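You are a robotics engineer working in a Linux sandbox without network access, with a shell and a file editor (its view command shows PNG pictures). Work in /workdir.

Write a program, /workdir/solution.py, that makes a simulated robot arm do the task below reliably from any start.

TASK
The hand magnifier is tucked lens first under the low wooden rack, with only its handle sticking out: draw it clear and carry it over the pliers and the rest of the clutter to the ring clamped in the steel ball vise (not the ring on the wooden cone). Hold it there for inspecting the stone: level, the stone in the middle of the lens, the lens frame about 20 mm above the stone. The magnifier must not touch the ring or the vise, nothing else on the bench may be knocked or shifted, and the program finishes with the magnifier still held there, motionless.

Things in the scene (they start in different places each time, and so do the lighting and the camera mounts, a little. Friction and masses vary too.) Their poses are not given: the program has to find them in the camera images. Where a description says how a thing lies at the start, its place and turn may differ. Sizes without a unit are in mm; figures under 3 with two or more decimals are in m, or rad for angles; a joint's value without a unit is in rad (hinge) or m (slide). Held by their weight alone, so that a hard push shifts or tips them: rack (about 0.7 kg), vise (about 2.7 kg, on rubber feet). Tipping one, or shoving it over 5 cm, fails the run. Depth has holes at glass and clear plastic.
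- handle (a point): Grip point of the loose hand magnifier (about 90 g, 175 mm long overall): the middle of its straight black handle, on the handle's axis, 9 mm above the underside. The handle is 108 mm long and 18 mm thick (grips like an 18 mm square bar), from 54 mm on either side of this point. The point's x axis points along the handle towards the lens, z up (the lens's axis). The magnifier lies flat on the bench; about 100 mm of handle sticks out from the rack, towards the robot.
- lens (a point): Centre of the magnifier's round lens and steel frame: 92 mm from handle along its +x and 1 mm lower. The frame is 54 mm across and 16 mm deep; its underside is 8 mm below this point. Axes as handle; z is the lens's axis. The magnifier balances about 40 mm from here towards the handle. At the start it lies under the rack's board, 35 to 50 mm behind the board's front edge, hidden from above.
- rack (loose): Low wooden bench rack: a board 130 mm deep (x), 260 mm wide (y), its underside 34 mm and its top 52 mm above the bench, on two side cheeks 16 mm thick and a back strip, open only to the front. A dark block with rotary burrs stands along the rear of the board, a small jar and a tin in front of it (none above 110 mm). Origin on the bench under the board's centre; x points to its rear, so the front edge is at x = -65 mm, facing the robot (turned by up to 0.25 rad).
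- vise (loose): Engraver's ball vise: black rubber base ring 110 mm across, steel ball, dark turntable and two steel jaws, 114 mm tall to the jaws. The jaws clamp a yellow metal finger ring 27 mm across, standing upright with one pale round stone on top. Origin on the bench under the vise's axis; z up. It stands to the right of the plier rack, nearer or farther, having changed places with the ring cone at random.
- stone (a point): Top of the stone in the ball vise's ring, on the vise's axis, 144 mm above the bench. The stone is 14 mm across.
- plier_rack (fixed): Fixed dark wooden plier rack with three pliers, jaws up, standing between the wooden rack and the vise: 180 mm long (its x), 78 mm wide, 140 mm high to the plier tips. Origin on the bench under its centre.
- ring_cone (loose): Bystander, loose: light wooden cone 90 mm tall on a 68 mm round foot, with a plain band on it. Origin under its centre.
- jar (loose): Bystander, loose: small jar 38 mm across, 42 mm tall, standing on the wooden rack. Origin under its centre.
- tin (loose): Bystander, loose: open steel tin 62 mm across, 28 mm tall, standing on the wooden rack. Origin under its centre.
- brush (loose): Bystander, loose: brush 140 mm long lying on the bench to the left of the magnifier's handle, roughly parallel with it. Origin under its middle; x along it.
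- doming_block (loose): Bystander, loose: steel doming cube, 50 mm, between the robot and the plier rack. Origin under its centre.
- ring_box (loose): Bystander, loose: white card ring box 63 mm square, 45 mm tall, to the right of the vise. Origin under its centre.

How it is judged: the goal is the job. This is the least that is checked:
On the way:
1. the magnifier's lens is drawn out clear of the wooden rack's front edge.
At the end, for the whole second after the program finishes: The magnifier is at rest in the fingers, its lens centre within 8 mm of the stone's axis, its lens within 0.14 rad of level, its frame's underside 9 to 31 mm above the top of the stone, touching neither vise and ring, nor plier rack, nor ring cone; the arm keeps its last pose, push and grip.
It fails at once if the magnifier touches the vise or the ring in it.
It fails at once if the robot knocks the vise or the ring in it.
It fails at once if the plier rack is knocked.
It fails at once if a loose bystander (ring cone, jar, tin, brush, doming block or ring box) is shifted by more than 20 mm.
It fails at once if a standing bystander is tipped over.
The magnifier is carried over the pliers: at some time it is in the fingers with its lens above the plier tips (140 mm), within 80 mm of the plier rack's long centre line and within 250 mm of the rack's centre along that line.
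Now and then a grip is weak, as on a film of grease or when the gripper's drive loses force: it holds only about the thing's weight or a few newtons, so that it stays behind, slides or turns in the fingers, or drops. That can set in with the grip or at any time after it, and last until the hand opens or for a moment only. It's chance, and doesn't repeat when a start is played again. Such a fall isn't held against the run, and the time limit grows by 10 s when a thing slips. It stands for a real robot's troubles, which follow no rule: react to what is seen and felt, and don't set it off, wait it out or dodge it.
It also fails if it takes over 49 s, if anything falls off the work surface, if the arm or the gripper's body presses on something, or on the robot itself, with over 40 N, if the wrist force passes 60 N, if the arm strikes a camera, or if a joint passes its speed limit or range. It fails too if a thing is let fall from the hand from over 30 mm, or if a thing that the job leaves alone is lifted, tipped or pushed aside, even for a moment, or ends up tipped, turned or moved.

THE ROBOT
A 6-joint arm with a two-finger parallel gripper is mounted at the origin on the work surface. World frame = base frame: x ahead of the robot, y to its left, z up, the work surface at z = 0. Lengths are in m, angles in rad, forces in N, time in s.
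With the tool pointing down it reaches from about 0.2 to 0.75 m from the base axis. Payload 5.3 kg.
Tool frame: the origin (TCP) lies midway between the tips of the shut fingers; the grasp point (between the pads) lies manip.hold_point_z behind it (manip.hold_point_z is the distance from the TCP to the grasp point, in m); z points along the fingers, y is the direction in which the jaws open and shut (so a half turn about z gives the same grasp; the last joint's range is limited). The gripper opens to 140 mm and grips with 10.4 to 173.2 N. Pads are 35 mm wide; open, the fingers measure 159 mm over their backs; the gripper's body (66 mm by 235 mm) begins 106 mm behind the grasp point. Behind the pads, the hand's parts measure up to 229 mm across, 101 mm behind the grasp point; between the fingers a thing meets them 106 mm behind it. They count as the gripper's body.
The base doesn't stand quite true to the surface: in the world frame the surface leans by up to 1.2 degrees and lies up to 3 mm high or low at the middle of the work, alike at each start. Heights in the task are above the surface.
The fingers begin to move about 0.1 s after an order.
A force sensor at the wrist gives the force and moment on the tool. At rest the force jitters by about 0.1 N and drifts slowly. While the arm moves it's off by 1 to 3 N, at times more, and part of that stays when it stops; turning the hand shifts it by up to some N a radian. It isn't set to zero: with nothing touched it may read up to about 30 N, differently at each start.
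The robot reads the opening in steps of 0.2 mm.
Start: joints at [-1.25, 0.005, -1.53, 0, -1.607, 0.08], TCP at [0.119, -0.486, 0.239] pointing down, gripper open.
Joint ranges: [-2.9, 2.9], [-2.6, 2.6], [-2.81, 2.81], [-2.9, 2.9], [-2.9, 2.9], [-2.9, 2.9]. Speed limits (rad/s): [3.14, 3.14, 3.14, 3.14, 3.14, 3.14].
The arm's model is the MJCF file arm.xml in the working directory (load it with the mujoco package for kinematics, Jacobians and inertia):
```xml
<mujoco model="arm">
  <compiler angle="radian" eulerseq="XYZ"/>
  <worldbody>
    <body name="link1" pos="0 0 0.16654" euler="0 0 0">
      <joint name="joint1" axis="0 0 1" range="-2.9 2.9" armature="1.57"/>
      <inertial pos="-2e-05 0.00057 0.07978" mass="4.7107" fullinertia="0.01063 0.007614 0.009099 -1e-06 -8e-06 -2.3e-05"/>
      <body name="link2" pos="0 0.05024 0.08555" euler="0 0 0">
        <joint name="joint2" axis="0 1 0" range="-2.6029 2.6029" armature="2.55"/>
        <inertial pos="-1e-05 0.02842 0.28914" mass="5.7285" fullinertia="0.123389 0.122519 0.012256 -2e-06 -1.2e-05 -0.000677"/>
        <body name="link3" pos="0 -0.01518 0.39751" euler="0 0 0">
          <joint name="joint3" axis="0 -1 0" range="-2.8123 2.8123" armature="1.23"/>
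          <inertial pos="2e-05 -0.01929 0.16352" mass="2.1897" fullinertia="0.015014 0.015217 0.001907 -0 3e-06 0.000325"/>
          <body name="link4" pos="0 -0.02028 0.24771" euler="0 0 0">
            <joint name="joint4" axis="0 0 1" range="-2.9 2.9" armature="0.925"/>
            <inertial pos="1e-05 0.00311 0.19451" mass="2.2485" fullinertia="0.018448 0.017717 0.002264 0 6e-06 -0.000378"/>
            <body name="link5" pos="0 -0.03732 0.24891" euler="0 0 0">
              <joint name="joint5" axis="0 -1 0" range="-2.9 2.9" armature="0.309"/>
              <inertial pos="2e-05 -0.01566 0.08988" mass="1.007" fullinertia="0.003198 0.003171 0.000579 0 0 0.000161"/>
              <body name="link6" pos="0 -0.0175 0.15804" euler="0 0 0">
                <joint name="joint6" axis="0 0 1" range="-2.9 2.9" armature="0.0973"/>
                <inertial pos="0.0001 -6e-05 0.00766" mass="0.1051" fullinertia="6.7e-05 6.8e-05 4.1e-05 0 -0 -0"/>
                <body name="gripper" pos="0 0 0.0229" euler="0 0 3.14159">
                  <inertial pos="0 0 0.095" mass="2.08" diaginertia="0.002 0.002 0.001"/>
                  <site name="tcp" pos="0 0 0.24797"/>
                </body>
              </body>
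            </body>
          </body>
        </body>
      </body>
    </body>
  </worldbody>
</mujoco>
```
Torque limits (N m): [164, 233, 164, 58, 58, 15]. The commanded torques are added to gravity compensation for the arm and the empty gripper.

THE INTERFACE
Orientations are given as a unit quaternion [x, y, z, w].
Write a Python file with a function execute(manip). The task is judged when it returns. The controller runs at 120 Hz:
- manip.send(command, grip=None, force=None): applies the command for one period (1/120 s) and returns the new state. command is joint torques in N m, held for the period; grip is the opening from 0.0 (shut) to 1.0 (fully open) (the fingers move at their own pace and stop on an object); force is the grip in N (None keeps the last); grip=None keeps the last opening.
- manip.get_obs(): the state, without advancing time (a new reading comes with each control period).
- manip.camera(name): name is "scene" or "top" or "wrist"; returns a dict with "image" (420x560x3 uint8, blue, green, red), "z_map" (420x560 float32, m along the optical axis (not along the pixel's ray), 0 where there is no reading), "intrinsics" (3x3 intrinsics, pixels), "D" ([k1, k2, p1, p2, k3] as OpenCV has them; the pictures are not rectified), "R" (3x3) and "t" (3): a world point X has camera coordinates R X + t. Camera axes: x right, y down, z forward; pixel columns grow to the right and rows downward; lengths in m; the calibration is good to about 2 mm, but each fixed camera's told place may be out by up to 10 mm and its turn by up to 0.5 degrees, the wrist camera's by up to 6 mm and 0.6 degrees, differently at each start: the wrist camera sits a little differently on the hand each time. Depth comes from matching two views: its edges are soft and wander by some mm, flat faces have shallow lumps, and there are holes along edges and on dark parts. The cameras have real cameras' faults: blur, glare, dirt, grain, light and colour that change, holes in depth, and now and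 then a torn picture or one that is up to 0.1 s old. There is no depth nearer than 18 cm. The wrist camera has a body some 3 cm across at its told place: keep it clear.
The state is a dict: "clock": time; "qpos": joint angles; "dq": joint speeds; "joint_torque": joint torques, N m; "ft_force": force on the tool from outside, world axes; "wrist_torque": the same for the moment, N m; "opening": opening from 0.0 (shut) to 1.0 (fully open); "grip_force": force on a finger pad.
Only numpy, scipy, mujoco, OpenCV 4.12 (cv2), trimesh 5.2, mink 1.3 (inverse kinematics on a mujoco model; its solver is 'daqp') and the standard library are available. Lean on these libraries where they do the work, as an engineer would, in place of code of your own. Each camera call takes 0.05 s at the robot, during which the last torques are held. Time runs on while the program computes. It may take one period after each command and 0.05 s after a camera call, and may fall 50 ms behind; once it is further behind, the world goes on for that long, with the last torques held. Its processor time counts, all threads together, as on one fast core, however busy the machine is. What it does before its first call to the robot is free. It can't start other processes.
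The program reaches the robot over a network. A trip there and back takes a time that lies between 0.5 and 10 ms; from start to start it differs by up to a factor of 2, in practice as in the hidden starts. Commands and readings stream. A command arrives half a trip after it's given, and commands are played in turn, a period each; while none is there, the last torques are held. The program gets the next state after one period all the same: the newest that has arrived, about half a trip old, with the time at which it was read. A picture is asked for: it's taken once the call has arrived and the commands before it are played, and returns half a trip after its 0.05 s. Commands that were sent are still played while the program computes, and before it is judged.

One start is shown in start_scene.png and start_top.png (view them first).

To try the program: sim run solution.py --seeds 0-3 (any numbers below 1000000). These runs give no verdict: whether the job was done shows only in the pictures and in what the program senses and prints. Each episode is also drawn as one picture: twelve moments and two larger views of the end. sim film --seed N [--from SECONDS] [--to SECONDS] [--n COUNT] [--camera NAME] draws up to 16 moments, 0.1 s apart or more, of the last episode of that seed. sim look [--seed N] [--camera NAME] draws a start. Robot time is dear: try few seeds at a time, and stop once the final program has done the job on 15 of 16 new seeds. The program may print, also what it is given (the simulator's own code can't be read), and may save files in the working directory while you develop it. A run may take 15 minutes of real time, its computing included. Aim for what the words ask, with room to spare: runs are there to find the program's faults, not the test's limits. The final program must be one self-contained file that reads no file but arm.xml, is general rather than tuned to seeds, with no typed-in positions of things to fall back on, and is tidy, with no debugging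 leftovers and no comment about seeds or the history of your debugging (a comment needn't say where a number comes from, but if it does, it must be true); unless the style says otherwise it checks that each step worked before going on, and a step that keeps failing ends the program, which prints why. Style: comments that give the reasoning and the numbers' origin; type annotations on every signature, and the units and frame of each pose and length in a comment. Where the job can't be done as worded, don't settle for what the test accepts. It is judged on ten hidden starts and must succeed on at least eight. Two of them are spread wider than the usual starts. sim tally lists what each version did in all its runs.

View /workdir/start_scene.png

View /workdir/start_top.png

```bash
cd /workdir; ls -la; cat arm.xml; sim --help; sim run --help; sim look --help; sim film --help; nproc; python -V
```

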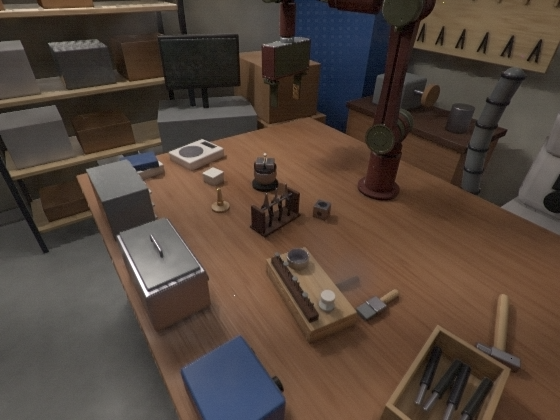

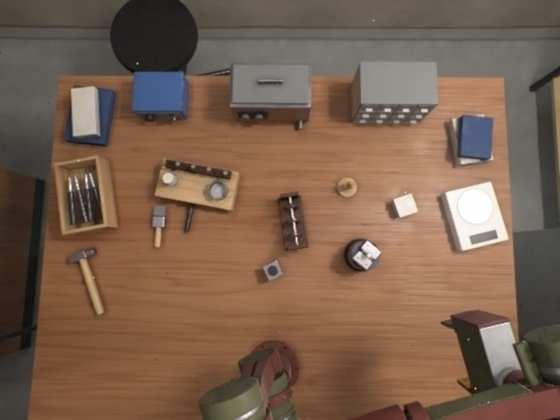

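```text
total 580
drwxr-xr-x  3 agent agent   4096 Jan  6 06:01 .
drwxr-xr-x 23 root  root    4096 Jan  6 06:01 ..
-rw-r--r--  1 agent agent   2087 Jan  1  1970 arm.xml
drwxr-xr-x  2 agent agent   4096 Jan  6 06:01 pics
-rw-r--r--  1 agent agent 322574 Jan  1  1970 start_scene.png
-rw-r--r--  1 agent agent 251731 Jan  1  1970 start_top.png
<mujoco model="arm">
  <compiler angle="radian" eulerseq="XYZ"/>
  <worldbody>
    <body name="link1" pos="0 0 0.16654" euler="0 0 0">
      <joint name="joint1" axis="0 0 1" range="-2.9 2.9" armature="1.57"/>
      <inertial pos="-2e-05 0.00057 0.07978" mass="4.7107" fullinertia="0.01063 0.007614 0.009099 -1e-06 -8e-06 -2.3e-05"/>
      <body name="link2" pos="0 0.05024 0.08555" euler="0 0 0">
        <joint name="joint2" axis="0 1 0" range="-2.6029 2.6029" armature="2.55"/>
        <inertial pos="-1e-05 0.02842 0.28914" mass="5.7285" fullinertia="0.123389 0.122519 0.012256 -2e-06 -1.2e-05 -0.000677"/>
        <body name="link3" pos="0 -0.01518 0.39751" euler="0 0 0">
          <joint name="joint3" axis="0 -1 0" range="-2.8123 2.8123" armature="1.23"/>
          <inertial pos="2e-05 -0.01929 0.16352" mass="2.1897" fullinertia="0.015014 0.015217 0.001907 -0 3e-06 0.000325"/>
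          <body name="link4" pos="0 -0.02028 0.24771" euler="0 0 0">
            <joint name="joint4" axis="0 0 1" range="-2.9 2.9" armature="0.925"/>
            <inertial pos="1e-05 0.00311 0.19451" mass="2.2485" fullinertia="0.018448 0.017717 0.002264 0 6e-06 -0.000378"/>
            <body name="link5" pos="0 -0.03732 0.24891" euler="0 0 0">
              <joint name="joint5" axis="0 -1 0" range="-2.9 2.9" armature="0.309"/>
              <inertial pos="2e-05 -0.01566 0.08988" mass="1.007" fullinertia="0.003198 0.003171 0.000579 0 0 0.000161"/>
              <body name="link6" pos="0 -0.0175 0.15804" euler="0 0 0">
                <joint name="joint6" axis="0 0 1" range="-2.9 2.9" armature="0.0973"/>
                <inertial pos="0.0001 -6e-05 0.00766" mass="0.1051" fullinertia="6.7e-05 6.8e-05 4.1e-05 0 -0 -0"/>
                <body name="gripper" pos="0 0 0.0229" euler="0 0 3.14159">
                  <inertial pos="0 0 0.095" mass="2.08" diaginertia="0.002 0.002 0.001"/>
                  <site name="tcp" pos="0 0 0.24797"/>
                </body>
              </body>
            </body>
          </body>
        </body>
      </body>
    </body>
  </worldbody>
</mujoco>usage: sim [-h] {run,look,film,tally} ...

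positional arguments:
  {run,look,film,tally}

options:
  -h, --help            show this help message and exit
usage: sim run [-h] [--seeds SEEDS] [--film] program

positional arguments:
  program

options:
  -h, --help     show this help message and exit
  --seeds SEEDS
  --film
usage: sim look [-h] [--seed SEED] [--camera CAMERA]

options:
  -h, --help       show this help message and exit
  --seed SEED
  --camera CAMERA
usage: sim film [-h] [--seed SEED] [--from START] [--to STOP] [--n N]
                [--camera CAMERA]

options:
  -h, --help       show this help message and exit
  --seed SEED
  --from START
  --to STOP
  --n N
  --camera CAMERA
4
Python 3.13.15
```

```bash
cd /workdir; mkdir -p data; cat > probe.py <<'E'
import numpy as np, pickle, time, os
def execute(manip):
    o=manip.get_obs(); print(o, manip.hold_point_z, [a for a in dir(manip) if not a.startswith('_')])
    d={'obs':o}
    for n in ['top','scene','wrist']:
        d[n]=[manip.camera(n) for _ in range(3)]
        c=d[n][0]; print(n,{k:v for k,v in c.items() if k not in('image','z_map')})
    print(manip.get_obs())
    pickle.dump(d,open('data/p_%d.pkl'%time.time_ns(),'wb'))
E
time sim run probe.py --seeds 0-3; ls data pics
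```

```text
seed 0: ran (1.76 s)
  peaks (forces smoothed over 0.04 s; joint_speed as a share of its limit): {'wrist_N': 0.55, 'joint_speed': 0.0}
  printed:
    {'clock': 0.0, 'qpos': array([-1.24981746e+00,  5.57110505e-03, -1.53017392e+00,  1.78613401e-04,
           -1.60670542e+00,  8.01316309e-02]), 'dq': array([ 3.28265625e-04, -1.90545673e-04, -6.64351216e-04, -2.75618837e-04,
           -5.47657136e-04, -2.26041508e-05]), 'joint_torque': array([-4.15969089e-01, -2.78665990e+01,  2.84241137e+01, -1.75428889e+00,
            8.47114569e-02,  1.45933122e-02]), 'ft_force': array([  4.63555963,   8.8994059 , -14.90585756]), 'wrist_torque': array([ 0.30882822, -0.01530391,  0.0878893 ]), 'grip_force': 0.0, 'opening': 0.9996436208125444} 0.0115 ['Unreachable', 'camera', 'get_obs', 'hold_point_z', 'send']
    top {'intrinsics': array([[372.505,   0.   , 279.5  ],
           [  0.   , 372.505, 209.5  ],
           [  0.   ,   0.   ,   1.   ]]), 'D': array([-0.05,  0.06,  0.  ,  0.  ,  0.  ]), 'R': array([[-0.01011004, -0.99979635, -0.01746563],
           [-0.99001036,  0.0124645 , -0.14044261],
           [ 0.14063171,  0.01587128, -0.98993476]]), 't': array([-0.03284537,  0.52376245,  1.17748597])}
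    scene {'intrinsics': array([[334.03125,   0.     , 273.6725 ],
           [  0.     , 333.69875, 208.49375],
           [  0.     ,   0.     ,   1.     ]]), 'D': array([0., 0., 0., 0., 0.]), 'R': array([[-0.81894847,  0.573648  ,  0.01585495],
           [ 0.33729681,  0.50351461, -0.79542687],
           [-0.46427823, -0.64606579, -0.60584216]]), 't': array([ 0.41635127, -0.07520251,  1.3705693 ])}
    wrist {'intrinsics': array([[292.01666667,   0.        , 279.5       ],
           [  0.        , 296.15833333, 209.5       ],
           [  0.        ,   0.        ,   1.        ]]), 'D': array([-0.0428, -0.001 ,  0.    ,  0.    ,  0.    ]), 'R': array([[-9.71006561e-01, -2.39052495e-01, -4.05001450e-04],
           [-2.29277728e-01,  9.30820275e-01,  2.84614371e-01],
           [-6.76607918e-02,  2.76455279e-01, -9.58642006e-01]]), 't': array([0.00355238, 0.44137014, 0.59577491])}
    {'clock': 0.4583, 'qpos': array([-1.24979458e+00,  5.60991263e-03, -1.53023152e+00,  1.88208986e-04,
           -1.60669269e+00,  8.01722317e-02]), 'dq': array([-2.07428010e-06, -3.47621365e-04, -3.72557731e-04,  3.26214701e-04,
            5.73893190e-04, -4.40597934e-04]), 'joint_torque': array([ -0.44974835, -28.46533835,  28.92821763,  -1.72881564,
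             0.1273736 ,   0.04106635]), 'ft_force': array([  4.65537925,   8.82490525, -15.34505278]), 'wrist_torque': array([ 0.31865196, -0.00510319,  0.09042062]), 'grip_force': 0.0, 'opening': 0.9996436208125444}
seed 1: ran (1.76 s)
  peaks (forces smoothed over 0.04 s; joint_speed as a share of its limit): {'wrist_N': 0.55, 'joint_speed': 0.0}
  printed:
    {'clock': 0.0, 'qpos': array([-1.24978555e+00,  5.60035025e-03, -1.53021843e+00,  1.46849147e-04,
           -1.60669641e+00,  8.02160381e-02]), 'dq': array([-1.24251666e-04,  1.28447458e-04, -5.67837079e-04, -3.05074845e-05,
            7.11557235e-04,  5.48368752e-04]), 'joint_torque': array([ -0.40800575, -27.91475325,  28.44228883,  -1.74883537,
             0.12529085,   0.03410131]), 'ft_force': array([ 1.32246755, -8.49129281, -3.84387201]), 'wrist_torque': array([ 0.02973009, -0.00380158,  0.0326548 ]), 'grip_force': 0.0, 'opening': 0.9996436208125444} 0.0115 ['Unreachable', 'camera', 'get_obs', 'hold_point_z', 'send']
    top {'intrinsics': array([[372.505,   0.   , 279.5  ],
           [  0.   , 372.505, 209.5  ],
           [  0.   ,   0.   ,   1.   ]]), 'D': array([-0.05,  0.06,  0.  ,  0.  ,  0.  ]), 'R': array([[-0.01973405, -0.99948345, -0.02536528],
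           [-0.98849997,  0.02330908, -0.14941384],
           [ 0.1499279 ,  0.02212503, -0.98844934]]), 't': array([-0.00790312,  0.51504826,  1.19358907])}
    scene {'intrinsics': array([[334.03125,   0.     , 273.6725 ],
           [  0.     , 333.69875, 208.49375],
           [  0.     ,   0.     ,   1.     ]]), 'D': array([0., 0., 0., 0., 0.]), 'R': array([[-0.80737498,  0.58992273,  0.01169714],
           [ 0.34496709,  0.48802354, -0.80176726],
           [-0.47868921, -0.64329169, -0.59752192]]), 't': array([ 0.41266264, -0.09374178,  1.34115462])}
    wrist {'intrinsics': array([[292.01666667,   0.        , 279.5       ],
           [  0.        , 296.15833333, 209.5       ],
           [  0.        ,   0.        ,   1.        ]]), 'D': array([-0.0428, -0.001 ,  0.    ,  0.    ,  0.    ]), 'R': array([[-9.71006561e-01, -2.39052495e-01, -4.05001450e-04],
           [-2.29277728e-01,  9.30820275e-01,  2.84614371e-01],
           [-6.76607918e-02,  2.76455279e-01, -9.58642006e-01]]), 't': array([0.00355487, 0.44136918, 0.59577966])}
    {'clock': 0.4583, 'qpos': array([-1.24983253e+00,  5.60996944e-03, -1.53025299e+00,  2.01594641e-04,
           -1.60672283e+00,  8.02049054e-02]), 'dq': array([-1.49843314e-04,  1.89702236e-04,  2.99585289e-04,  1.96804236e-04,
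           -1.86056151e-05,  2.14571056e-04]), 'joint_torque': array([ -0.46491855, -28.46982096,  28.91599245,  -1.68708661,
             0.11819555,   0.04576845]), 'ft_force': array([ 1.16343763, -8.46352653, -4.45402206]), 'wrist_torque': array([ 0.03952165, -0.01151033,  0.03042235]), 'grip_force': 0.0, 'opening': 0.9996436208125444}
seed 2: ran (1.76 s)
  peaks (forces smoothed over 0.04 s; joint_speed as a share of its limit): {'wrist_N': 0.55, 'joint_speed': 0.0}
  printed:
    {'clock': 0.0, 'qpos': array([-1.24974259e+00,  5.60144252e-03, -1.53019790e+00,  1.75637581e-04,
           -1.60673113e+00,  8.02416396e-02]), 'dq': array([-0.00020585, -0.00028011,  0.00040709,  0.00023283,  0.00039448,
           -0.00050377]), 'joint_torque': array([-4.15837168e-01, -2.79471231e+01,  2.84226786e+01, -1.75502096e+00,
            8.80435696e-02, -2.65478163e-02]), 'ft_force': array([ -0.34667946,  -3.22976715, -12.79372804]), 'wrist_torque': array([ 0.05361336, -0.19548542,  0.04925616]), 'grip_force': 0.0, 'opening': 0.9996436208125444} 0.0115 ['Unreachable', 'camera', 'get_obs', 'hold_point_z', 'send']
    top {'intrinsics': array([[372.505,   0.   , 279.5  ],
           [  0.   , 372.505, 209.5  ],
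           [  0.   ,   0.   ,   1.   ]]), 'D': array([-0.05,  0.06,  0.  ,  0.  ,  0.  ]), 'R': array([[ 0.01371454, -0.99988167,  0.00696797],
           [-0.98903704, -0.01458983, -0.14694515],
           [ 0.14702942, -0.0048763 , -0.9891201 ]]), 't': array([-0.04501204,  0.52677732,  1.20209005])}
    scene {'intrinsics': array([[334.03125,   0.     , 273.6725 ],
           [  0.     , 333.69875, 208.49375],
           [  0.     ,   0.     ,   1.     ]]), 'D': array([0., 0., 0., 0., 0.]), 'R': array([[-0.81300779,  0.58206504, -0.01478589],
           [ 0.35604275,  0.47689393, -0.80362039],
           [-0.46070804, -0.65861405, -0.59495852]]), 't': array([ 0.43688485, -0.09498747,  1.37139925])}
    wrist {'intrinsics': array([[292.01666667,   0.        , 279.5       ],
           [  0.        , 296.15833333, 209.5       ],
           [  0.        ,   0.        ,   1.        ]]), 'D': array([-0.0428, -0.001 ,  0.    ,  0.    ,  0.    ]), 'R': array([[-9.71006561e-01, -2.39052495e-01, -4.05001450e-04],
           [-2.29277728e-01,  9.30820275e-01,  2.84614371e-01],
           [-6.76607918e-02,  2.76455279e-01, -9.58642006e-01]]), 't': array([0.00355287, 0.44135995, 0.59578541])}
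    {'clock': 0.4583, 'qpos': array([-1.24977553e+00,  5.64015723e-03, -1.53027268e+00,  1.55591845e-04,
           -1.60668735e+00,  8.01894248e-02]), 'dq': array([-1.39534270e-04,  4.16770052e-04, -6.58650274e-05,  2.78085811e-04,
           -4.27814889e-04, -1.97782611e-04]), 'joint_torque': array([-4.63223188e-01, -2.84455602e+01,  2.88955735e+01, -1.73344839e+00,
            1.25005005e-01, -1.37820807e-02]), 'ft_force': array([ -0.29498156,  -3.17325946, -13.37596714]), 'wrist_torque': array([ 0.07020129, -0.1850713 ,  0.05862751]), 'grip_force': 0.0, 'opening': 0.9996436208125444}
seed 3: ran (1.76 s)
  peaks (forces smoothed over 0.04 s; joint_speed as a share of its limit): {'wrist_N': 0.55, 'joint_speed': 0.0}
  printed:
    {'clock': 0.0, 'qpos': array([-1.24977354e+00,  5.59570066e-03, -1.53022977e+00,  1.72011082e-04,
           -1.60665346e+00,  8.01992237e-02]), 'dq': array([-3.13620788e-04,  3.40047381e-04,  6.25724371e-05,  3.63088431e-04,
           -1.31298053e-04, -3.50100311e-04]), 'joint_torque': array([-4.46572410e-01, -2.80015076e+01,  2.84144056e+01, -1.71382229e+00,
            1.05372372e-01, -5.36175686e-03]), 'ft_force': array([ 4.20276698e+00, -3.78760675e-03,  4.18094613e-01]), 'wrist_torque': array([-0.0108321 , -0.05269793,  0.04024593]), 'grip_force': 0.0, 'opening': 0.9996436208125444} 0.0115 ['Unreachable', 'camera', 'get_obs', 'hold_point_z', 'send']
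    top {'intrinsics': array([[372.505,   0.   , 279.5  ],
           [  0.   , 372.505, 209.5  ],
           [  0.   ,   0.   ,   1.   ]]), 'D': array([-0.05,  0.06,  0.  ,  0.  ,  0.  ]), 'R': array([[ 0.02356298, -0.99942933, -0.02420346],
           [-0.99307014, -0.02061107, -0.11570168],
           [ 0.11513679,  0.026762  , -0.99298908]]), 't': array([-0.02574716,  0.50052059,  1.21783088])}
    scene {'intrinsics': array([[334.03125,   0.     , 273.6725 ],
           [  0.     , 333.69875, 208.49375],
           [  0.     ,   0.     ,   1.     ]]), 'D': array([0., 0., 0., 0., 0.]), 'R': array([[-0.81413739,  0.58066244, -0.0033815 ],
           [ 0.34935965,  0.48516335, -0.80160112],
           [-0.46381908, -0.65379481, -0.59784965]]), 't': array([ 0.43938372, -0.08749011,  1.36487552])}
    wrist {'intrinsics': array([[292.01666667,   0.        , 279.5       ],
           [  0.        , 296.15833333, 209.5       ],
           [  0.        ,   0.        ,   1.        ]]), 'D': array([-0.0428, -0.001 ,  0.    ,  0.    ,  0.    ]), 'R': array([[-9.71006561e-01, -2.39052495e-01, -4.05001450e-04],
           [-2.29277728e-01,  9.30820275e-01,  2.84614371e-01],
           [-6.76607918e-02,  2.76455279e-01, -9.58642006e-01]]), 't': array([0.00355222, 0.44136763, 0.59577702])}
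    {'clock': 0.4583, 'qpos': array([-1.24979361e+00,  5.61269216e-03, -1.53027918e+00,  1.31291001e-04,
           -1.60674119e+00,  8.02096126e-02]), 'dq': array([ 1.92860383e-04, -2.14728575e-04, -2.14674093e-04,  2.14216409e-04,
            4.05806689e-06, -5.03472450e-04]), 'joint_torque': array([-5.00728768e-01, -2.84591083e+01,  2.89048788e+01, -1.63530988e+00,
            8.90653578e-02,  1.87723362e-02]), 'ft_force': array([ 4.09738572,  0.13048483, -0.08397636]), 'wrist_torque': array([ 0.01541018, -0.05486017,  0.02930306]), 'grip_force': 0.0, 'opening': 0.9996436208125444}
4 run
data:
p_1799215637805541376.pkl
p_1799215638047438177.pkl
p_1799215639583277944.pkl
p_1799215640212722887.pkl

pics:

real	0m25.356s
user	0m0.074s
sys	0m0.008s
```

```bash
cd /workdir; cat > v.py <<'E'
import pickle,glob,numpy as np,cv2,mujoco
def cloud(c):
    h,w=c['z_map'].shape
    uv=np.stack(np.meshgrid(np.arange(w),np.arange(h)),-1).reshape(-1,1,2).astype(np.float64)
    n=cv2.undistortPoints(uv,c['intrinsics'],c['D']).reshape(h,w,2)
    P=np.dstack([n,np.ones((h,w))])*c['z_map'][...,None]
    return (P-c['t'])@c['R']
def hm(c,lo=-.02,hi=.16):
    P=cloud(c); im=cv2.applyColorMap(np.clip((P[...,2]-lo)/(hi-lo)*255,0,255).astype(np.uint8),cv2.COLORMAP_TURBO); im[c['z_map']==0]=0; return im
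if __name__=='__main__':
    rows=[]
    for f in sorted(glob.glob('data/p_*')):
        d=pickle.load(open(f,'rb')); c=d['top'][0]
        rows.append(cv2.resize(np.hstack([c['image'][130:310,120:440],hm(c)[130:310,120:440]]),None,fx=2.5,fy=2.5,interpolation=cv2.INTER_CUBIC))
    cv2.imwrite('pics/a.png',np.vstack(rows))
    cv2.imwrite('pics/b.png',np.vstack([np.hstack([d[n][0]['image'],hm(d[n][0])]) for n in('scene','wrist')]))
    m=mujoco.MjModel.from_xml_path('arm.xml');D=mujoco.MjData(m);D.qpos[:]=d['obs']['qpos'];mujoco.mj_forward(m,D)
    R=D.site_xmat[0].reshape(3,3);p=D.site_xpos[0];c=d['wrist'][0]
    print(R,p);print(R.T@(-c['R'].T@c['t']-p));print(R.T@c['R'].T)
E
python v.py
```

View /workdir/pics/a.png

View /workdir/pics/b.png

```text
[[ 2.38482073e-01 -9.71146888e-01 -1.51824354e-04]
 [-9.71146453e-01 -2.38482110e-01  9.21709635e-04]
 [-9.31322836e-04 -7.23675421e-05 -9.99999564e-01]] [ 0.11924337 -0.48531396  0.23804292]
[ 0.09273863 -0.00367345 -0.20756412]
[[ 5.87702155e-04 -9.58906504e-01 -2.83721644e-01]
 [ 9.99999772e-01  6.57771711e-04 -1.51696392e-04]
 [ 3.32086729e-04 -2.83721490e-01  9.58906672e-01]]
```

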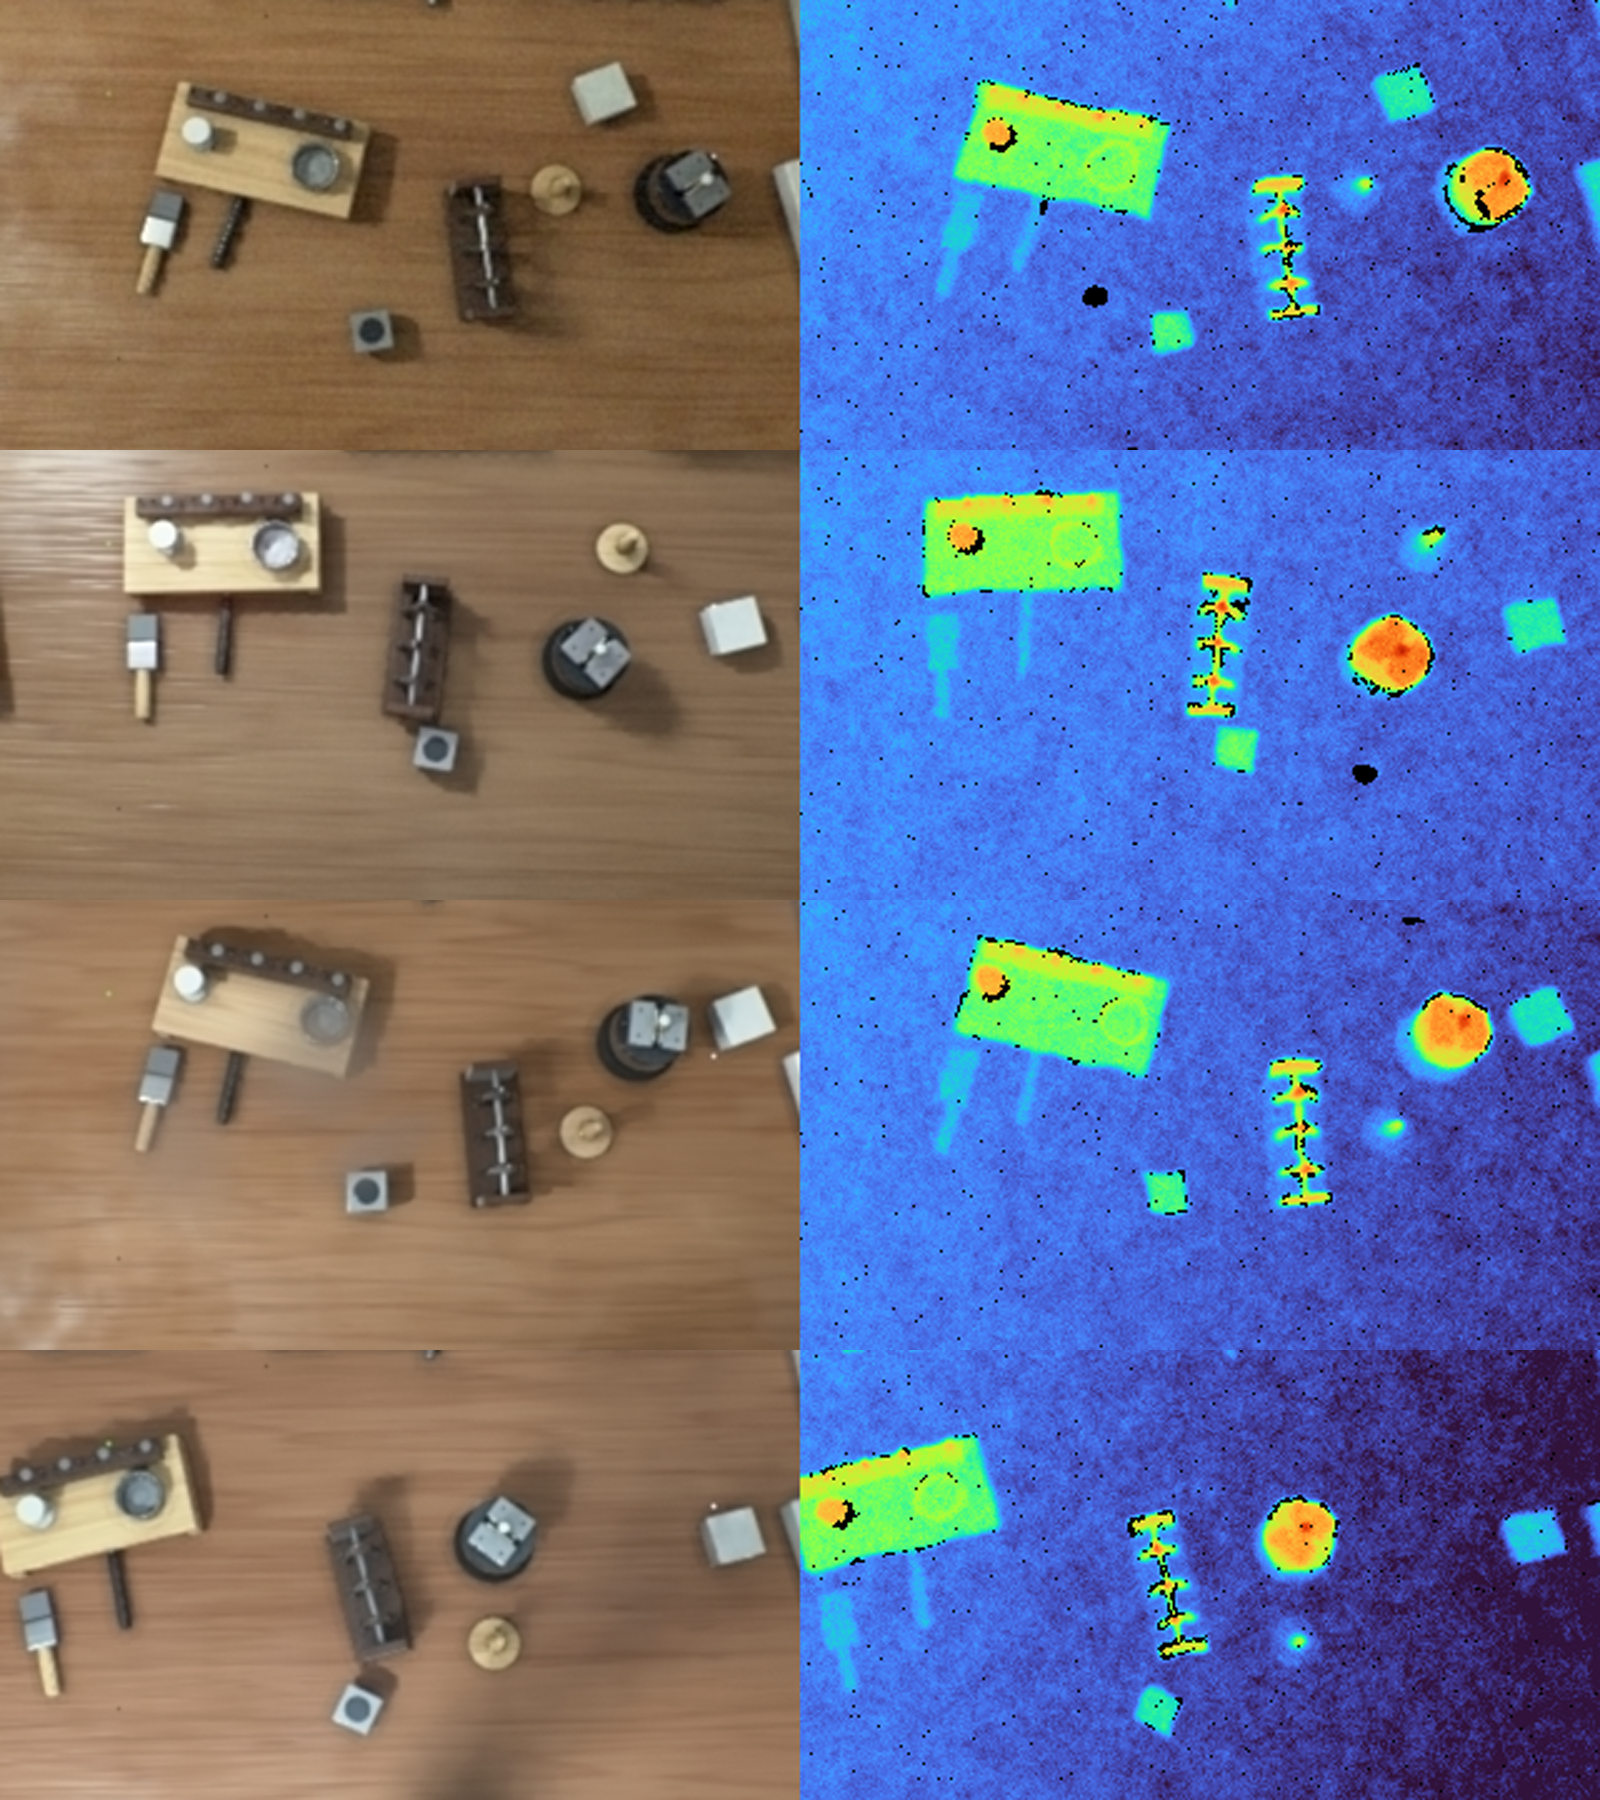

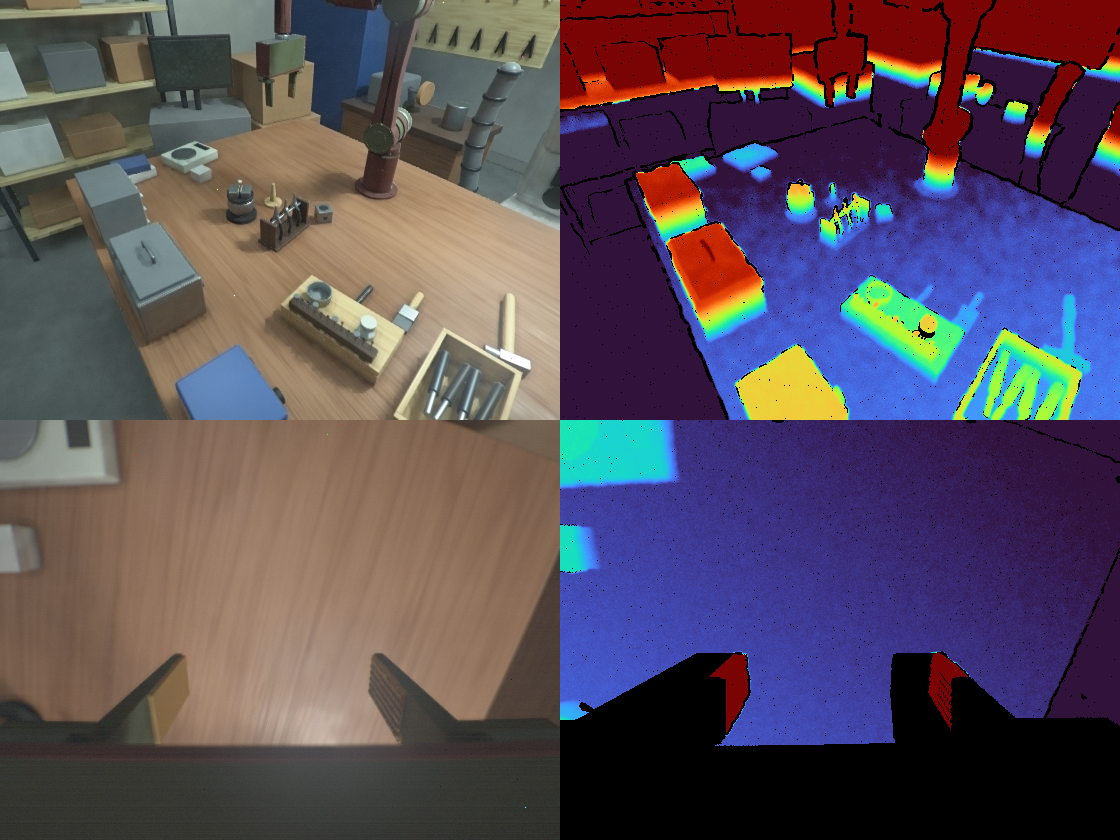

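```bash
cd /workdir; cat > lib.py <<'E'
from __future__ import annotations
import cv2, mujoco, numpy as np
from scipy.spatial.transform import Rotation
cv2.setNumThreads(1)
DT=1/120
def rz(a): return Rotation.from_euler('z',a).as_matrix()
_rays={}
def cloud(name,c):
    if name not in _rays:
        h,w=c['z_map'].shape
        uv=np.stack(np.meshgrid(np.arange(w),np.arange(h)),-1).reshape(-1,1,2).astype(np.float32)
        n=cv2.undistortPoints(uv,c['intrinsics'],c['D']).reshape(h,w,2)
        _rays[name]=np.dstack([n,np.ones((h,w),np.float32)])
    return (_rays[name]*c['z_map'][...,None]-c['t'])@c['R']
def plane(P):
    P=P[np.abs(P[:,2])<.04][::7]; A=np.c_[P[:,:2],np.ones(len(P))]; k=np.ones(len(P),bool)
    for tol in(.012,.006,.004,.004):
        c=np.linalg.lstsq(A[k],P[k,2],rcond=None)[0]; k=np.abs(A@c-P[:,2])<tol
    return c
CELL=.004; LO=np.array([.1,-.6]); SH=(190,300)
def hmap(P,h):
    ij=np.round((P[:,:2]-LO)/CELL).astype(int); k=(ij>=0).all(1)&(ij<SH).all(1)
    H=np.full(SH,-1,np.float32); np.maximum.at(H,tuple(ij[k].T),h[k].astype(np.float32))
    return np.where(H<-.5,cv2.dilate(H,np.ones((3,3))),H)
def match(mask,inside,around,yaws):
    g=np.arange(-45,46)*CELL; X,Y=np.meshgrid(g,g,indexing='ij'); best=(-9,)
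    for a in yaws:
        x=np.abs(X*np.cos(a)+Y*np.sin(a)); y=np.abs(-X*np.sin(a)+Y*np.cos(a))
        i,o=inside(x,y),around(x,y)
        s=cv2.filter2D(mask.astype(np.float32),-1,(i/i.sum()-o/o.sum()).astype(np.float32))
        ij=np.unravel_index(s.argmax(),SH)
        if s[ij]>best[0]: best=(s[ij],LO+np.array(ij)*CELL,a)
    return best
def survey(c):
    P=cloud('top',c)[c['z_map']>0]
    pl=plane(P[(P[:,0]>.15)&(P[:,0]<.7)&(abs(P[:,1])<.45)])
    H=hmap(P,P[:,2]-P[:,:2]@pl[:2]-pl[2])
    rack=match((H>.035)&(H<.115),lambda x,y:(x<.065)&(y<.13),lambda x,y:(x<.085)&(y<.15)&((x>.065)|(y>.13)),np.arange(-.45,.46,.03))
    vise=match((H>.085)&(H<.16),lambda x,y:np.hypot(x,y)<.04,lambda x,y:abs(np.hypot(x,y)-.065)<.01,[0])
    pl_=match((H>.07)&(H<.16),lambda x,y:(x<.09)&(y<.012),lambda x,y:(x<.12)&(y<.07)&((x>.095)|(y>.04)),np.arange(-.6,.61,.06))
    return pl,rack,vise,pl_,H
class Arm:
    def __init__(s,manip):
        s.m=mujoco.MjModel.from_xml_path('arm.xml'); s.m.opt.gravity[:]=0; s.d=mujoco.MjData(s.m)
        s.manip=manip; s.obs=manip.get_obs(); s.q=s.obs['qpos'].copy(); s.I=np.zeros(6); s.log=[]; s.grip=None; s.force=None
    def fk(s,q):
        s.d.qpos[:]=q; mujoco.mj_kinematics(s.m,s.d); return s.d.site_xpos[0].copy(),s.d.site_xmat[0].reshape(3,3).copy()
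    def ik(s,p,R,q):
        q=q.copy(); J=np.zeros((6,6))
        for _ in range(30):
            p0,R0=s.fk(q); e=np.r_[p-p0,cv2.Rodrigues(R@R0.T)[0].ravel()]
            if np.abs(e).max()<1e-6: break
            mujoco.mj_comPos(s.m,s.d); mujoco.mj_jacSite(s.m,s.d,J[:3],J[3:],0); q+=np.linalg.solve(J,e)
        return q
    def step(s,v=np.zeros(6),a=np.zeros(6)):
        o=s.obs; e=s.q-o['qpos']; W=25
        s.d.qpos[:]=o['qpos']; s.d.qvel[:]=v
        s.I=s.I+e*DT*5
        s.d.qacc[:]=a+W*W*(e+s.I)+1.6*W*(v-o['dq']); mujoco.mj_inverse(s.m,s.d)
        tau=s.d.qfrc_inverse.copy()
        s.log.append(dict(o,qd=s.q.copy(),v=v,a=a,tau=tau))
        s.obs=s.manip.send(tau,s.grip,s.force)
    def wait(s,T):
        for _ in range(int(T/DT)): s.step()
    def move(s,p,R,T):
        from scipy.interpolate import CubicSpline
        p0,R0=s.fk(s.q); rv=cv2.Rodrigues(R@R0.T)[0]; u=np.linspace(0,1,12); qs=[s.q]
        for x in u[1:]: qs.append(s.ik(p0+(p-p0)*x,cv2.Rodrigues(rv*x)[0]@R0,qs[-1]))
        sp=CubicSpline(u,qs); s.step(); t0=s.obs['clock']
        while (x:=(s.obs['clock']-t0)/T)<1:
            f=10*x**3-15*x**4+6*x**5; f1=30*x*x*(1-x)**2/T; f2=60*x*(1-x)*(1-2*x)/T/T
            s.q=sp(f); s.step(sp(f,1)*f1,sp(f,2)*f1*f1+sp(f,1)*f2)
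        s.q=qs[-1]
def down(yaw): return rz(yaw)@np.diag([1,-1,-1.])
E
cat > t.py <<'E'
from lib import *
import pickle,glob,time
for f in sorted(glob.glob('data/p_*')):
    d=pickle.load(open(f,'rb')); t=time.time(); r=survey(d['top'][0]); print(r[:4],time.time()-t)
    for n in('scene','wrist'):
        c=d[n][0];P=cloud(n,c)[c['z_map']>0];print(n,plane(P[(P[:,0]>-.1)&(P[:,0]<.7)&(abs(P[:,1])<.65)]))
E
python t.py
cat lib.py > probe.py; cat >> probe.py <<'E'
import pickle,time
from scipy.interpolate import CubicSpline
def execute(manip):
    A=Arm(manip); shots=[]
    def shot(tag,n='wrist'):
        A.wait(.4); c=manip.camera(n); shots.append((tag,c,A.obs)); A.wait(.05); return c
    pl,rack,vise,pr,H=survey(shot('top','top'))
    A.wait(.1)
    v=vise[1]; yaw=np.arctan2(v[1],v[0])
    A.move(np.r_[v,.24]-rz(yaw)[:,0]*.06,down(yaw),2); shot('vise_hi')
    A.grip=.13
    A.move(np.r_[v,.19]-rz(yaw)[:,0]*.06,down(yaw),1); shot('vise_lo')
    A.move(np.r_[v,.24]-rz(yaw+1.5)[:,0]*.06,down(yaw+1.5),1.5); shot('vise_turn')
    A.grip=.4
    h=np.r_[rack[1],.24]-rz(rack[2])[:,0]*.15
    A.move(h,down(rack[2]),2.5); shot('h_hi')
    h[2]=.08
    A.move(h,down(rack[2]),1.2); shot('h_lo')
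    A.grip=0.; A.wait(.6); shot('shut')
    pickle.dump((shots,A.log),open('data/q_%d.pkl'%time.time_ns(),'wb'))
E
```

```text
(array([ 0.01153022,  0.01937842, -0.00303175]), (np.float32(0.86391234), array([0.592, 0.148]), np.float64(-0.18000000000000027)), (np.float32(0.9967213), array([ 0.544, -0.42 ]), 0), (np.float32(0.5941706), array([0.588, 0.58 ]), np.float64(0.17999999999999927))) 1.1413519382476807
scene [ 0.00879709  0.02657144 -0.01470391]
wrist [ 0.00345824  0.0186782  -0.00495426]
(array([0.00635688, 0.01362402, 0.00306203]), (np.float32(0.8830862), array([0.64 , 0.228]), np.float64(0.059999999999999554)), (np.float32(1.0), array([ 0.492, -0.264]), 0), (np.float32(0.5915709), array([0.532, 0.556]), np.float64(0.17999999999999927))) 0.9837260246276855
scene [ 0.01085439  0.01605383 -0.00862061]
wrist [0.01177274 0.02388155 0.00039911]
(array([ 0.00687974,  0.02077752, -0.00134556]), (np.float32(0.8830314), array([0.652, 0.144]), np.float64(-0.2400000000000002)), (np.float32(1.0), array([ 0.6 , -0.36]), 0), (np.float32(0.5747281), array([0.596, 0.576]), np.float64(0.23999999999999921))) 1.0364840030670166
scene [0.00173277 0.0251099  0.00595513]
wrist [ 0.01556163  0.02381092 -0.00263541]
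(array([ 0.00551371,  0.02748954, -0.00787361]), (np.float32(0.82663053), array([0.588, 0.396]), np.float64(0.20999999999999935)), (np.float32(0.9901639), array([ 0.524, -0.148]), 0), (np.float32(0.6273508), array([0.524, 0.58 ]), np.float64(0.17999999999999927))) 0.9430923461914062
scene [ 0.00977099  0.02357333 -0.01463431]
wrist [ 0.009507    0.02295831 -0.00123904]
```

```bash
cd /workdir; ls data; sim run probe.py --seeds 0-2; cat > v2.py <<'E'
from v import *
import sys
fs=sorted(glob.glob('data/q_*'))
for i,f in enumerate(fs):
    shots,log=pickle.load(open(f,'rb'))
    ims=[np.vstack([c['image'],hm(c,*((.08,.16) if t[0]=='v' else (-.01,.06)))]) for t,c,o in shots[1:]]
    cv2.imwrite(f'pics/q{i}.png',np.vstack([np.hstack(ims[:3]),np.hstack(ims[3:])]))
    e=np.array([l['qd']-l['qpos'] for l in log]);print(np.abs(e).max(0),e[-1],[round(o['clock'],2) for t,c,o in shots])
E
python v2.py; python -c "import matplotlib"
```

View /workdir/pics/q0.png

```text
p_1799215637805541376.pkl
p_1799215638047438177.pkl
p_1799215639583277944.pkl
p_1799215640212722887.pkl
seed 0: ran (14.32 s, 0.56 s of it while the program computed)
  peaks (forces smoothed over 0.04 s; joint_speed as a share of its limit): {'wrist_N': 2.43, 'joint_speed': 0.64}
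seed 1: ran (14.37 s, 0.61 s of it while the program computed)
  peaks (forces smoothed over 0.04 s; joint_speed as a share of its limit): {'wrist_N': 2.37, 'joint_speed': 0.65}
seed 2: ran (14.36 s, 0.59 s of it while the program computed)
  peaks (forces smoothed over 0.04 s; joint_speed as a share of its limit): {'wrist_N': 2.6, 'joint_speed': 0.64}
seed 0 drawn, picture: /workdir/pics/film_7_0.png
seed 1 drawn, picture: /workdir/pics/film_7_1.png
seed 2 drawn, picture: /workdir/pics/film_7_2.png
3 run
[0.00412021 0.0122703  0.01880532 0.00113975 0.02596403 0.01717266] [-1.18985827e-04 -4.98444304e-05  3.24102503e-04  1.04128966e-03
 -9.01500633e-04  1.37033799e-03] [0.4, 3.52, 5.03, 7.03, 10.05, 11.77, 12.87]
[0.00415414 0.0123053  0.0186676  0.00250945 0.02425287 0.01634258] [-3.58137895e-04  2.88666108e-06  3.31407972e-04  2.07880399e-04
 -9.15181250e-04  1.23957525e-03] [0.4, 3.52, 5.03, 7.03, 10.04, 11.77, 12.87]
[0.00567501 0.01168421 0.01548353 0.00107054 0.02556137 0.01720899] [-2.75105886e-04 -1.80840858e-05  3.06477109e-04  1.00309241e-03
 -9.07585058e-04 -1.62703062e-03] [0.4, 3.52, 5.03, 7.04, 10.05, 11.78, 12.88]
Traceback (most recent call last):
  File "<string>", line 1, in <module>
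    import matplotlib
ModuleNotFoundError: No module named 'matplotlib'
```

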